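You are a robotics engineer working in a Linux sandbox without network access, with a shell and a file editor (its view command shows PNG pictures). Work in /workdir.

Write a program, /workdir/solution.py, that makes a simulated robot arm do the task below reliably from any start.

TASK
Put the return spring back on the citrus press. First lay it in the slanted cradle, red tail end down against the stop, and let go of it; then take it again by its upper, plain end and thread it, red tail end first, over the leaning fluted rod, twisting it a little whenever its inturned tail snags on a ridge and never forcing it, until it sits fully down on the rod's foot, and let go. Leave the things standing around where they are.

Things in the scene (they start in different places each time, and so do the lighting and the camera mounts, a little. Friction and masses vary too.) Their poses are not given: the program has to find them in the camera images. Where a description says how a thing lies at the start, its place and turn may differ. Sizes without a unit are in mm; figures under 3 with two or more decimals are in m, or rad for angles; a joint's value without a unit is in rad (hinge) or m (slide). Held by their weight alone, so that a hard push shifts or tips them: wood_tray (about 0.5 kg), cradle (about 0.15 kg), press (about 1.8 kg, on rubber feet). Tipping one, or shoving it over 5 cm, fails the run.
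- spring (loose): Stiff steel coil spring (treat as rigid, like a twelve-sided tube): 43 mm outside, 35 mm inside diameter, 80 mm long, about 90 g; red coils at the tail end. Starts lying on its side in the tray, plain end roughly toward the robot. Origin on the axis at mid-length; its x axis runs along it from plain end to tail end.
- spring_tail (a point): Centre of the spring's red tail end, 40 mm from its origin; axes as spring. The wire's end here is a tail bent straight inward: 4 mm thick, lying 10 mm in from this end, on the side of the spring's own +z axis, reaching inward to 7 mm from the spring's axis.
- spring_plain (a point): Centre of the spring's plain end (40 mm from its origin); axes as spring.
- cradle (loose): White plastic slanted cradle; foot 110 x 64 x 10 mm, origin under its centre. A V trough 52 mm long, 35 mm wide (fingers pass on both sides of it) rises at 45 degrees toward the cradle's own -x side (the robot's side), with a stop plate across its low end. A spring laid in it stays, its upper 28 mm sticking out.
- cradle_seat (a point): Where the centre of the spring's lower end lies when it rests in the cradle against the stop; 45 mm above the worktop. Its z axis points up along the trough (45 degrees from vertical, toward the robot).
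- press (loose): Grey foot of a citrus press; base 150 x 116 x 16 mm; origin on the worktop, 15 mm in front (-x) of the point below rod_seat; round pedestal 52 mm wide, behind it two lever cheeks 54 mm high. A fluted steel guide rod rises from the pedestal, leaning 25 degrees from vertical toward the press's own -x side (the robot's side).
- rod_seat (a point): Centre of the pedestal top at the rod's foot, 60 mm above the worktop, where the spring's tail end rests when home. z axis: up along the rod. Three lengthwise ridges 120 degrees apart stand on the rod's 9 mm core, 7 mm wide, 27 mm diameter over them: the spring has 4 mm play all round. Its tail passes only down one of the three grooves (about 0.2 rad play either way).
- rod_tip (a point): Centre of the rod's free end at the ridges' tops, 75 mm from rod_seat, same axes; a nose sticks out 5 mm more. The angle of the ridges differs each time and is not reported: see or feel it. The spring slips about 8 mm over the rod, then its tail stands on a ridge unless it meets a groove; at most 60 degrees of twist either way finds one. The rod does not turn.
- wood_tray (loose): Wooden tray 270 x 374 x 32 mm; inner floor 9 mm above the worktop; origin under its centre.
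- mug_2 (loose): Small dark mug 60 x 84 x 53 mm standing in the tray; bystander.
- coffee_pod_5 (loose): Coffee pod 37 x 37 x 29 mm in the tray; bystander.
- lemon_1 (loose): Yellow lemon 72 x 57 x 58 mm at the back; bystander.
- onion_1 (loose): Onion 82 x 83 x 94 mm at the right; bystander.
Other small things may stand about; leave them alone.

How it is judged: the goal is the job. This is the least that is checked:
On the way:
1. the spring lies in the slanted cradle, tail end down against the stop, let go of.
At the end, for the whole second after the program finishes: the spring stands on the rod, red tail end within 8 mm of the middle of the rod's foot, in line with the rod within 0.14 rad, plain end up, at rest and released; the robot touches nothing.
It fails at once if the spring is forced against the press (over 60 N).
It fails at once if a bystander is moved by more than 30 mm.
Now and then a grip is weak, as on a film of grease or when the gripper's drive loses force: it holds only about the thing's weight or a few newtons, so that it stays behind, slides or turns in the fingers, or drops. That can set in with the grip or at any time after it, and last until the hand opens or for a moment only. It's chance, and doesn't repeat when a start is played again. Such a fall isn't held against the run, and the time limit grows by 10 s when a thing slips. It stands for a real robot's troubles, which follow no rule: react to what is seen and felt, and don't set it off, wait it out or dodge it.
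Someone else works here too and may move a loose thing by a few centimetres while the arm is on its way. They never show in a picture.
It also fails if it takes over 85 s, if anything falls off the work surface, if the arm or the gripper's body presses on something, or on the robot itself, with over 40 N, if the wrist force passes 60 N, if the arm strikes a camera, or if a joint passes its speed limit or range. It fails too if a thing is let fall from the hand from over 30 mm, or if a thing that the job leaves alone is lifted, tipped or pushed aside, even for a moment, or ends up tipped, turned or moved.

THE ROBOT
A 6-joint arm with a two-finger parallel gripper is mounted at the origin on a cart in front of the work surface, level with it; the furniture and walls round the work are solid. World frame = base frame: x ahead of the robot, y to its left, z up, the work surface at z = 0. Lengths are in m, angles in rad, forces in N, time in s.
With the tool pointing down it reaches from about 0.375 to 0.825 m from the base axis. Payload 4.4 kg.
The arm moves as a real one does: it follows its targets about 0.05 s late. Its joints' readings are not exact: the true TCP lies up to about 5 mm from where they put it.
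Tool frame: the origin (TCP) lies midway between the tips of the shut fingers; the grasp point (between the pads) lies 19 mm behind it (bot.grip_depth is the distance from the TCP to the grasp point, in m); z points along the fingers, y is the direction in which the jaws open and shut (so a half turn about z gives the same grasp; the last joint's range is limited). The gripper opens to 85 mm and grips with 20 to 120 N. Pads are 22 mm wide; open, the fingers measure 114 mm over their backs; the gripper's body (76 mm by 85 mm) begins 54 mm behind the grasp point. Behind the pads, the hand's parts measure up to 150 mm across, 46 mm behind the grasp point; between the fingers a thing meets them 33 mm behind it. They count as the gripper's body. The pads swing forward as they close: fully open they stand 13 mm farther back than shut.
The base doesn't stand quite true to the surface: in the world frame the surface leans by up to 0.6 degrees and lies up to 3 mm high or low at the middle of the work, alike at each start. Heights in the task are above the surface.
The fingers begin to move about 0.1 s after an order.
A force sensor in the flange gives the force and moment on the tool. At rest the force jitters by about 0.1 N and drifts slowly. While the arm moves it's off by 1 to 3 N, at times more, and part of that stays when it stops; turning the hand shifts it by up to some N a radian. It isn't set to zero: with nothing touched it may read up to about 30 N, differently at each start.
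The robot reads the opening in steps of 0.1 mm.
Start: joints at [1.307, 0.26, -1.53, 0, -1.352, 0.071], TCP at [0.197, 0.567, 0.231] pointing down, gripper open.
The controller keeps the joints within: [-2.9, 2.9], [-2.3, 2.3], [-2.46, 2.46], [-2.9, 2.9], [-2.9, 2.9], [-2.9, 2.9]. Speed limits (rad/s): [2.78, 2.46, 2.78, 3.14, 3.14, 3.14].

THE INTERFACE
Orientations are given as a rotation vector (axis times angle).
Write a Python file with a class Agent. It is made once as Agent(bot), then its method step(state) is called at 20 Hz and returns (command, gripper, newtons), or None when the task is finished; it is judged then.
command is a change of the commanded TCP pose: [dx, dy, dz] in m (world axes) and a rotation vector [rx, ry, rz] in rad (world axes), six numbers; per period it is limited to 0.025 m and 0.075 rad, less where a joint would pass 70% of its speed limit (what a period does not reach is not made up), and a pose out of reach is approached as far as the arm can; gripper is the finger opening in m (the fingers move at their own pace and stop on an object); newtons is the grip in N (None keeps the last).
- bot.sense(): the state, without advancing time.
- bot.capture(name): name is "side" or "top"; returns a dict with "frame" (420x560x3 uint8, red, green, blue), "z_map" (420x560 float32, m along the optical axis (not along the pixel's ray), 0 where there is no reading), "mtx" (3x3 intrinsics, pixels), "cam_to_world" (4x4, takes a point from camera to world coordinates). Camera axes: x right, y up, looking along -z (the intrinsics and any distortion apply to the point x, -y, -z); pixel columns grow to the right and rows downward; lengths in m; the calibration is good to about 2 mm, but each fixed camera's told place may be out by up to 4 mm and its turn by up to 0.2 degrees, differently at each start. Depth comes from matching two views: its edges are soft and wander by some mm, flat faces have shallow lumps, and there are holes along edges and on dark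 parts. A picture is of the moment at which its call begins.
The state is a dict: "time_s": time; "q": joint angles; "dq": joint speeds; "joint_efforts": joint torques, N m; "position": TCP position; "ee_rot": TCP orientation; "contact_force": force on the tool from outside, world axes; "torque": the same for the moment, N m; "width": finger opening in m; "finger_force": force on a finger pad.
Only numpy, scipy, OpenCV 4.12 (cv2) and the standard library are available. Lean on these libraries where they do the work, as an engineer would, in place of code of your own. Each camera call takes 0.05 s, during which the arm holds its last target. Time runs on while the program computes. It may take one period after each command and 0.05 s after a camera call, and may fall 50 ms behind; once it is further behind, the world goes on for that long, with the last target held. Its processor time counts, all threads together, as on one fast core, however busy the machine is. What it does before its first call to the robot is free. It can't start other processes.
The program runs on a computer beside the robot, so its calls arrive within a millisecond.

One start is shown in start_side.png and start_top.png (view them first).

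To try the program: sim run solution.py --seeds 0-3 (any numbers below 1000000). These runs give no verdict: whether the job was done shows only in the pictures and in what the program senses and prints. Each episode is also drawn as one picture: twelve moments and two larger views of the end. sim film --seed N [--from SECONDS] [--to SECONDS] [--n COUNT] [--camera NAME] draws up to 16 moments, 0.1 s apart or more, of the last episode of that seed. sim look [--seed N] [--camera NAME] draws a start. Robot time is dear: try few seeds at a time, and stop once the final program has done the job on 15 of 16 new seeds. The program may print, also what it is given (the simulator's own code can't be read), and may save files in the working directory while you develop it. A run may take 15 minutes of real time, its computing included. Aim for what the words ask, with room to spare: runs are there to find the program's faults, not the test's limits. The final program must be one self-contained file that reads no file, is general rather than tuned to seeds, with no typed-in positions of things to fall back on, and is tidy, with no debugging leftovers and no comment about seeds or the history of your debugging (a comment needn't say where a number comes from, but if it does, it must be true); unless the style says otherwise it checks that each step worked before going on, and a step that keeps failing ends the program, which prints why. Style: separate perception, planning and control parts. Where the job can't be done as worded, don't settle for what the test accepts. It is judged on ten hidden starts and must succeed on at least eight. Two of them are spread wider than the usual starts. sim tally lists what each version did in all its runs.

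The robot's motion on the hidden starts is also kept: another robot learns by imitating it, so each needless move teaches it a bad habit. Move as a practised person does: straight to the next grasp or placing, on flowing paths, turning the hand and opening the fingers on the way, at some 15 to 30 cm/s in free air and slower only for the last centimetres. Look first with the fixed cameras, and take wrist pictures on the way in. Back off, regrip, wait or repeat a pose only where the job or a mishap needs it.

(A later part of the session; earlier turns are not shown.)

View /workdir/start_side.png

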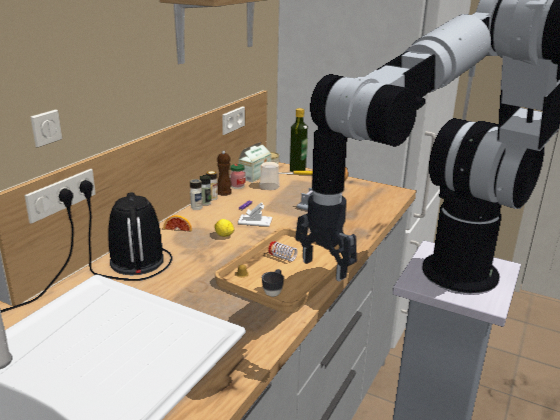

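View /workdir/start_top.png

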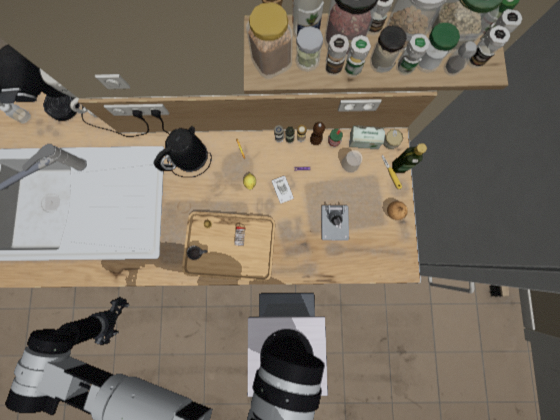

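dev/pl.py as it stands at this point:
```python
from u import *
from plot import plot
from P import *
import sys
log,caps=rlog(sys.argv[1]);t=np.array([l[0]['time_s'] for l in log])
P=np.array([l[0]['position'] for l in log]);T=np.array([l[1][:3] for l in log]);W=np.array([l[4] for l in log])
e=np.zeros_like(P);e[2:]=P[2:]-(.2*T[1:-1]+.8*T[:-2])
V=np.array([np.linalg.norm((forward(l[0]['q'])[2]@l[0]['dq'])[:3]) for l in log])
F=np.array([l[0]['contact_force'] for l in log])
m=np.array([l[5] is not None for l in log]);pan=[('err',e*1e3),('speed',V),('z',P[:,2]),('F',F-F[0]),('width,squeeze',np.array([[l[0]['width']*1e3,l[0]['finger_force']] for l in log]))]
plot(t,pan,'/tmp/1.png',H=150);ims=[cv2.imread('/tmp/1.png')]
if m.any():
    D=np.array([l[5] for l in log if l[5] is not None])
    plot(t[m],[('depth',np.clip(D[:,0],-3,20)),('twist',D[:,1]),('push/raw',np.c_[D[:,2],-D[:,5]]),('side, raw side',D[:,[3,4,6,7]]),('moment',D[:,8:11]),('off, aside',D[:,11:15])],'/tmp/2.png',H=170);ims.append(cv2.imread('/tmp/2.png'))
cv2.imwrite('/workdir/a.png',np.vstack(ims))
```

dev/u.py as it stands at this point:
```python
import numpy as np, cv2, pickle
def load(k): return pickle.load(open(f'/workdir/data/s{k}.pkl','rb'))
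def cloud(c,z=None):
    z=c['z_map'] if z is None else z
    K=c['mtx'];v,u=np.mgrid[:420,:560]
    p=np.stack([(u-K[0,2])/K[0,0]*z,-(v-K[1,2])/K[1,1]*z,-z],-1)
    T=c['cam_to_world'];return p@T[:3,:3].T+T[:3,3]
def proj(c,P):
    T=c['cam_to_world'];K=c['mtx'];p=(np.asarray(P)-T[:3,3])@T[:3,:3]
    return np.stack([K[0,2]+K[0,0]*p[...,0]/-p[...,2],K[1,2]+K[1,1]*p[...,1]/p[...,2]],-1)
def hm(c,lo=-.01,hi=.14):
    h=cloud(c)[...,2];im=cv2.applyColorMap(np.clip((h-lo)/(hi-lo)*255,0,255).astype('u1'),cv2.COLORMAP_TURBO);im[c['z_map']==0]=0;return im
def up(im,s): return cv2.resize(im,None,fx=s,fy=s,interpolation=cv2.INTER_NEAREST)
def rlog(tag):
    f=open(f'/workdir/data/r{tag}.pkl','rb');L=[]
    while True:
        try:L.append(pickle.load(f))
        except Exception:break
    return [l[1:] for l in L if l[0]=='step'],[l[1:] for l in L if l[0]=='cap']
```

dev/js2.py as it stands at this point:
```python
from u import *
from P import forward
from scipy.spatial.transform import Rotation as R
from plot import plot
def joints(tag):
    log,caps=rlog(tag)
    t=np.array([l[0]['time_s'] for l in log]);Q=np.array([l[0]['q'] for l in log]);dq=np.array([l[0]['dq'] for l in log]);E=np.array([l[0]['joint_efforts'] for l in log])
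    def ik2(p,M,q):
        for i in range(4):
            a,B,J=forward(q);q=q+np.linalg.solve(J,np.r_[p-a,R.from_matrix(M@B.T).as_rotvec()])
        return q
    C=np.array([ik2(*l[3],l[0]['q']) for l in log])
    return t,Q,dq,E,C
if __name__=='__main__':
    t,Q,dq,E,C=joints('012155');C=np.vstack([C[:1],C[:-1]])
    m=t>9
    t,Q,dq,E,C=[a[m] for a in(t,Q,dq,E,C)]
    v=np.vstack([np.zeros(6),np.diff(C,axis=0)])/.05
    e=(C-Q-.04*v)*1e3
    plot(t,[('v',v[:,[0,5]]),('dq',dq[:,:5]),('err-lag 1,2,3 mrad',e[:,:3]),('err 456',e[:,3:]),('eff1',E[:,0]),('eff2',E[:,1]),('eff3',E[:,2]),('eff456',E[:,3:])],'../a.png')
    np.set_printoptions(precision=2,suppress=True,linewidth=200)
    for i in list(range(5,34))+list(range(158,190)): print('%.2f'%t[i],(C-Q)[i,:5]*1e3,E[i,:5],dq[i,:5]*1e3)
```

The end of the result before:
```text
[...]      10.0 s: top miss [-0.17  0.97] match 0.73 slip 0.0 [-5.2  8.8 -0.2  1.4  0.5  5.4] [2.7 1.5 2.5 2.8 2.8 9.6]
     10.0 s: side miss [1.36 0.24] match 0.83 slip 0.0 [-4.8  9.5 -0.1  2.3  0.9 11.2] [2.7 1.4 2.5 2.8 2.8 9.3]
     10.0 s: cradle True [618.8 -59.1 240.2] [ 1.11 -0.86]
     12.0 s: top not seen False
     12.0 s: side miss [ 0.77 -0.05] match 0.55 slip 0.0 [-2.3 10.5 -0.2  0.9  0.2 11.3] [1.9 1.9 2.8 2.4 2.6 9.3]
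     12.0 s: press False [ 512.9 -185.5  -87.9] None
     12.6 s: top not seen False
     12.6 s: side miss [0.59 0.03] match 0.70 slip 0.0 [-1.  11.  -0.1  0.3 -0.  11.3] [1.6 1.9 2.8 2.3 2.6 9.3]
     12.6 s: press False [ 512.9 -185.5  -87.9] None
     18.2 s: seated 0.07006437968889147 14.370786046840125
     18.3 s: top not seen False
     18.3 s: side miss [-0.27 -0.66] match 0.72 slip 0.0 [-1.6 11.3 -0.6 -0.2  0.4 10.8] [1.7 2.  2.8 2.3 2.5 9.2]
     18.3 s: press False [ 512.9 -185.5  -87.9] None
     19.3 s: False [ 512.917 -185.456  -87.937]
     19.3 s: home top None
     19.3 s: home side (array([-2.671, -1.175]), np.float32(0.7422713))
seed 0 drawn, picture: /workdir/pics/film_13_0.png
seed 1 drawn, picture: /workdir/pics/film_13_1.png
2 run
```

```bash
cd /workdir/dev; python3 pl.py 045825; cat > cv.py <<'E'
from u import *
import sys
from scipy.spatial.transform import Rotation as R
log,caps=rlog(sys.argv[1]);t0=float(sys.argv[2]) if len(sys.argv)>2 else 0;ims=[]
for n,st,c in caps:
    if st['time_s']<t0:continue
    P=st['position']+R.from_rotvec(st['ee_rot']).apply([0,0,.03]);u,v=proj(c,P).astype(int);h=38
    im=cv2.resize(cv2.getRectSubPix(c['frame'][...,::-1].copy(),(2*h,2*h),(float(u),float(v))),None,fx=5,fy=5,interpolation=cv2.INTER_CUBIC);cv2.putText(im,'%s %.1f'%(n,st['time_s']),(3,15),0,.6,(0,255,255),2);ims.append(im)
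ims=ims[:20]
while len(ims)%5: ims.append(ims[0]*0)
cv2.imwrite('../b.png',np.vstack([np.hstack(ims[i:i+5]) for i in range(0,len(ims),5)]))
E
python3 cv.py 045825 3.5
```

View /workdir/a.png

View /workdir/b.png

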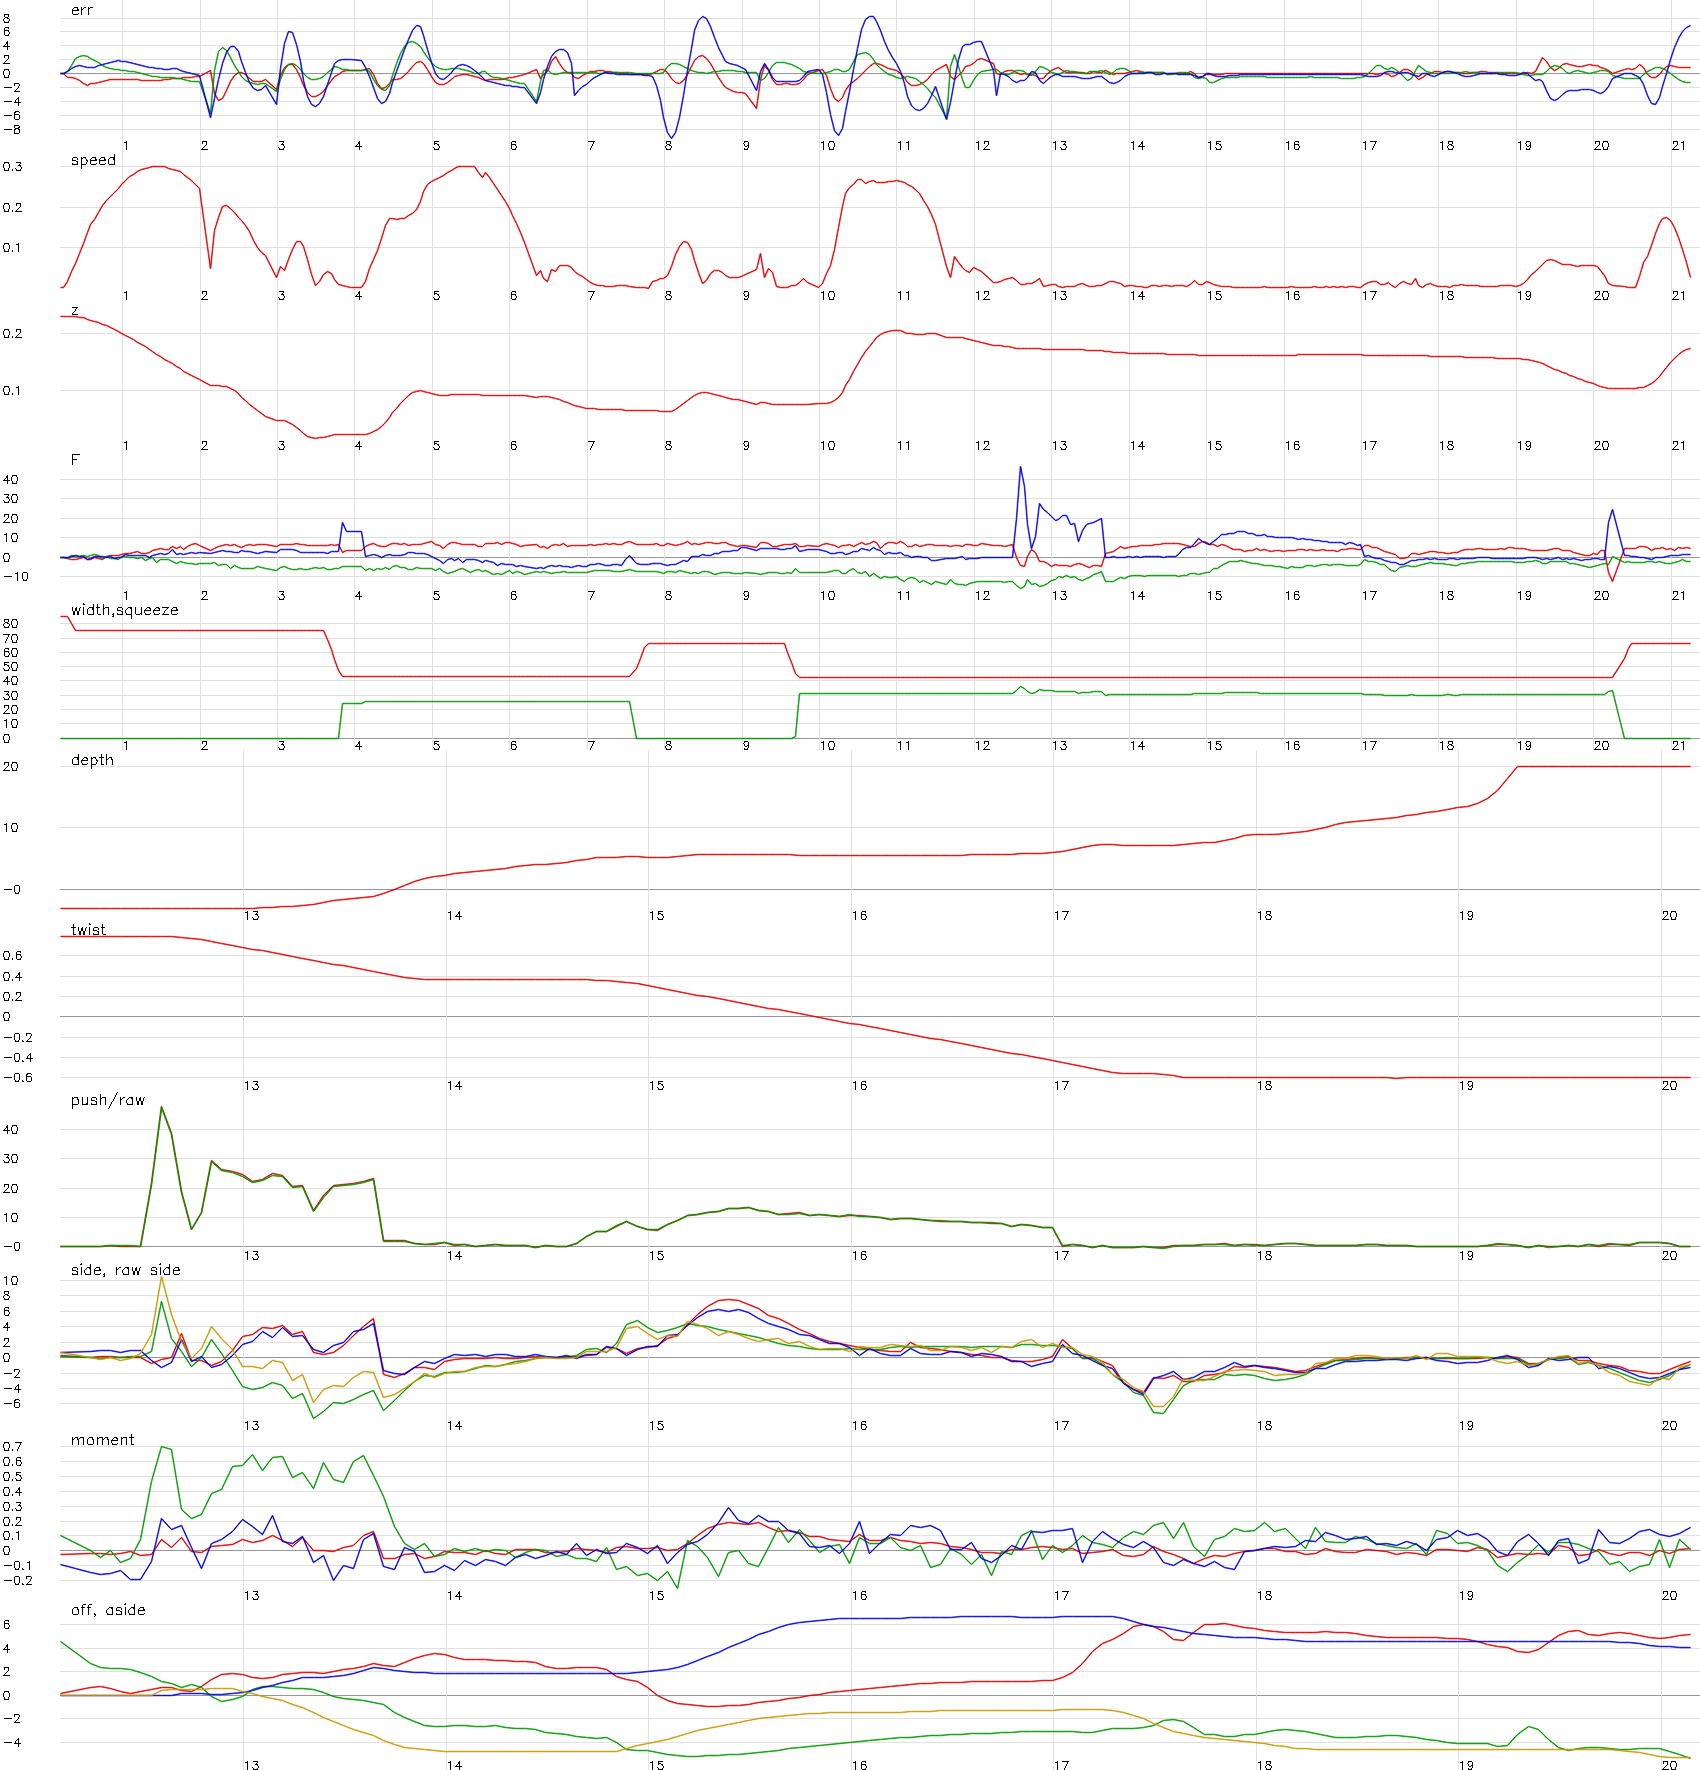

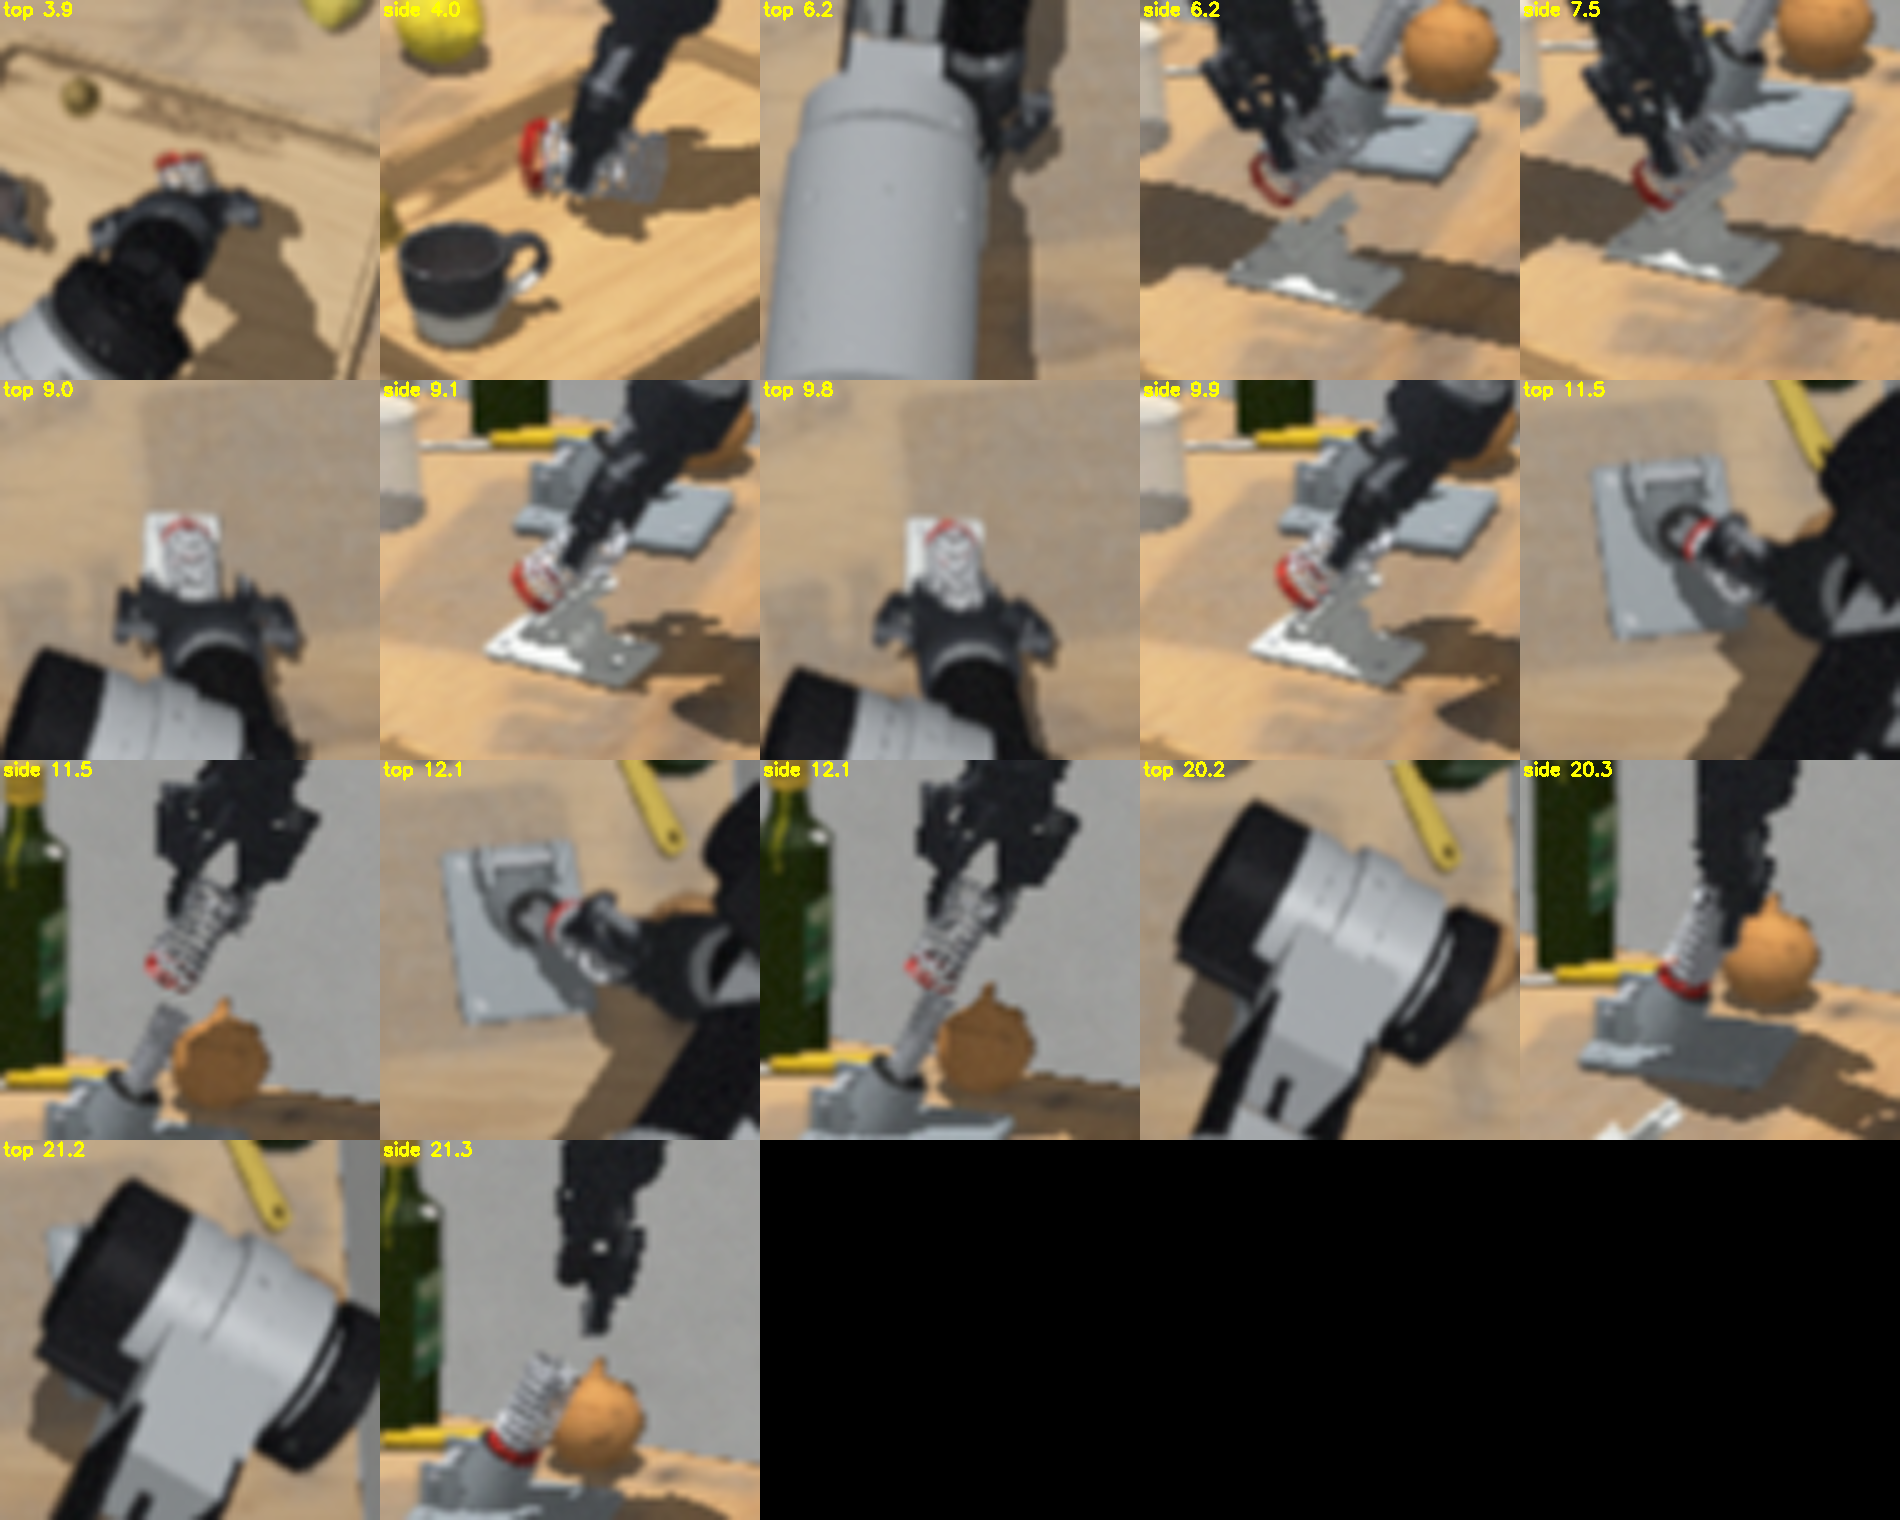

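```bash
cd /workdir/dev; cat > t5.py <<'E'
from u import *
from P import *
from js2 import joints
np.set_printoptions(precision=2,suppress=True,linewidth=200)
t,Q,dq,E,C=joints('045825');C=np.vstack([C[:1],C[:-1]])
for i in np.flatnonzero((t>14.6)&(t<17.6))[::2]: print('%.2f'%t[i],dq[i],(C-Q-.04*dq)[i]*1e3,E[i])
# flange
A=[];B=[]
for tag in('045825','012155'):
    log,caps=rlog(tag)
    for l in log:
        if l[5] is not None and abs(l[5][2])<1.5 and np.hypot(*l[5][3:5])>2: A.append(l[5][6:8]);B.append(l[5][3:5])
A=np.array(A);B=np.array(B);print(len(A),(A*B).sum()/(A*A).sum(),(B*B).sum()/(A*B).sum())
log,caps=pickle.load(open('../data/kin.pkl','rb'))
l1,c1=rlog('012155')
sets=[(load(k)['top'][0],load(k)['side'][0]) for k in (4,5)]+[(caps[5][1],caps[1][2])]
ims=[]
for t,s in sets:
    top=View('top',t);side=View('side',s);S=Scene(top);S.track(S.press,[top,side]);row=[]
    S.press.local_seat[0]=.010;h=S.press.seated();fr=h.frame();a=np.linspace(0,2*np.pi,40)
    ci=lambda r,i:h.point(i)+r*np.c_[np.cos(a),np.sin(a)]@fr[:,1:].T
    for v,c in((side,s),(top,t)):
        Z=14;u0,v0=v.project(h.point(.02)).astype(int)-21
        im=cv2.resize(c['frame'][v0:v0+42,u0:u0+42,::-1],None,fx=Z,fy=Z,interpolation=cv2.INTER_CUBIC)
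        for l in(ci(.026,0),ci(.0135,.075),ci(.0135,.035)):
            cv2.polylines(im,[((v.project(l)-[u0,v0]+.5)*Z).astype(np.int32)],False,(0,0,255),1)
        row.append(im)
    ims.append(np.vstack(row))
cv2.imwrite('../a.png',np.hstack(ims))
E
python3 t5.py
```

View /workdir/a.png

```text
14.64 [ 0.    0.01  0.   -0.    0.   -0.02] [-1.79  2.76  4.86  0.27 -0.38  0.74] [-22.14 -32.55  48.12  -5.76   6.74  -0.65]
14.74 [ 0.    0.    0.    0.    0.01 -0.05] [-0.3   0.64  1.54 -1.14 -0.03 -0.6 ] [-13.99 -47.69  39.86  -6.33   6.98  -0.85]
14.84 [ 0.01 -0.01 -0.03 -0.06  0.04 -0.16] [ 5.77 -7.85 -7.17 -1.46  0.25 -1.27] [  31.61 -136.67   -9.09   -7.66    7.43   -0.81]
14.94 [ 0.03 -0.04 -0.05 -0.08  0.07 -0.27] [ 5.61 -5.73 -4.61 -2.5  -0.2  -2.14] [  20.93 -100.16    6.65   -8.41    6.6    -0.86]
15.04 [ 0.03 -0.03 -0.05 -0.1   0.07 -0.28] [ 5.93 -5.51 -5.22 -1.88  0.15 -1.67] [ 21.66 -99.76   3.51  -7.89   6.92  -0.74]
15.14 [ 0.04 -0.03 -0.05 -0.09  0.07 -0.28] [ 5.85 -6.01 -5.35 -2.18  0.51 -1.57] [  20.86 -105.19    3.23   -8.18    7.39   -0.72]
15.24 [ 0.04 -0.04 -0.06 -0.09  0.07 -0.28] [ 5.81 -6.31 -5.66 -2.64  1.34 -1.64] [  20.2  -106.29    1.88   -8.77    8.21   -0.74]
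15.34 [ 0.05 -0.05 -0.07 -0.09  0.08 -0.27] [ 5.78 -6.45 -5.97 -2.68  1.88 -1.53] [  20.06 -105.85    1.23   -9.04    8.86   -0.75]
15.44 [ 0.05 -0.05 -0.08 -0.09  0.09 -0.27] [ 5.83 -6.41 -5.89 -2.56  1.81 -1.47] [  19.85 -104.02    1.95   -8.88    9.05   -0.77]
15.54 [ 0.05 -0.06 -0.08 -0.09  0.09 -0.27] [ 5.86 -6.26 -5.84 -2.34  1.78 -1.42] [  20.26 -102.3     2.63   -8.53    8.91   -0.79]
15.64 [ 0.05 -0.06 -0.09 -0.09  0.1  -0.27] [ 5.92 -6.16 -5.88 -1.92  1.71 -1.64] [  20.71 -101.36    2.77   -8.1     8.71   -0.8 ]
15.74 [ 0.05 -0.06 -0.09 -0.09  0.1  -0.27] [ 6.01 -6.16 -5.89 -1.74  1.43 -1.48] [  21.26 -100.49    3.01   -7.68    8.46   -0.81]
15.84 [ 0.05 -0.06 -0.09 -0.09  0.1  -0.27] [ 6.1  -6.17 -5.91 -1.49  1.38 -1.58] [  21.54 -100.42    2.71   -7.4     8.25   -0.82]
15.94 [ 0.05 -0.06 -0.09 -0.09  0.1  -0.27] [ 6.14 -6.24 -6.02 -1.37  1.28 -1.62] [ 21.79 -99.91   2.65  -7.21   8.05  -0.82]
16.04 [ 0.04 -0.06 -0.09 -0.08  0.11 -0.28] [ 6.23 -6.24 -6.09 -1.4   1.1  -1.43] [ 22.08 -99.82   2.4   -7.11   7.93  -0.81]
16.14 [ 0.04 -0.06 -0.09 -0.08  0.11 -0.28] [ 6.22 -6.31 -6.18 -1.37  1.13 -1.6 ] [ 22.02 -99.56   2.15  -7.11   7.83  -0.83]
16.24 [ 0.04 -0.06 -0.1  -0.08  0.11 -0.28] [ 6.22 -6.36 -6.16 -1.39  1.12 -1.56] [ 22.02 -98.46   2.41  -7.14   7.71  -0.83]
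16.34 [ 0.04 -0.06 -0.1  -0.08  0.11 -0.28] [ 6.1  -6.32 -6.2  -1.71  1.22 -1.42] [ 21.21 -98.32   2.53  -7.54   7.83  -0.79]
16.44 [ 0.04 -0.06 -0.1  -0.08  0.12 -0.28] [ 6.15 -6.5  -6.39 -1.54  1.26 -1.34] [ 21.68 -99.3    2.    -7.31   7.75  -0.78]
16.54 [ 0.04 -0.07 -0.1  -0.07  0.12 -0.28] [ 6.15 -6.48 -6.43 -1.5   1.17 -1.31] [ 21.58 -98.37   2.25  -7.25   7.64  -0.81]
16.64 [ 0.03 -0.07 -0.1  -0.07  0.12 -0.29] [ 6.18 -6.49 -6.44 -1.44  1.21 -1.3 ] [ 21.53 -97.57   2.35  -7.21   7.57  -0.81]
16.74 [ 0.03 -0.07 -0.1  -0.07  0.12 -0.29] [ 6.15 -6.47 -6.53 -1.51  1.12 -1.26] [ 21.78 -97.17   2.29  -7.16   7.46  -0.81]
16.84 [ 0.03 -0.07 -0.1  -0.07  0.13 -0.29] [ 6.22 -6.57 -6.51 -1.43  1.04 -1.23] [ 21.79 -96.84   2.11  -7.12   7.37  -0.81]
16.94 [ 0.03 -0.07 -0.1  -0.06  0.12 -0.29] [ 6.15 -6.66 -6.58 -1.59  1.27 -1.18] [ 21.64 -96.56   2.18  -7.25   7.42  -0.81]
17.04 [ 0.03 -0.06 -0.11 -0.05  0.12 -0.3 ] [ 5.96 -6.78 -6.32 -2.56  1.51 -0.72] [  22.27 -100.43    1.41   -8.19    7.65   -0.77]
17.14 [ 0.06 -0.08 -0.14 -0.08  0.14 -0.3 ] [ 4.48 -5.5  -4.17 -1.36  1.37 -0.69] [  22.24 -110.29    1.76   -7.78    7.63   -0.77]
17.24 [ 0.04 -0.09 -0.13 -0.06  0.14 -0.3 ] [ 2.39 -2.36 -1.68 -1.6   1.72 -0.77] [ 16.97 -94.5    9.32  -7.84   8.    -0.79]
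17.34 [ 0.02 -0.05 -0.07 -0.03  0.05 -0.01] [ 1.19  3.08  3.33  0.39 -0.46  3.25] [ 16.86 -57.31  28.71  -5.87   6.86  -0.34]
17.44 [-0.  0.  0. -0.  0. -0.] [ 1.12  1.95  1.27 -0.42  1.97 -3.05] [ 21.61 -72.6   24.26  -5.61   8.97  -0.52]
17.54 [ 0.   -0.02 -0.03 -0.04  0.07 -0.16] [ 1.98 -2.91 -4.08 -1.26  2.79 -1.5 ] [  28.16 -122.52   -3.71   -6.83    9.75   -0.82]
52 1.0634266751339925 1.0851206803604776
```

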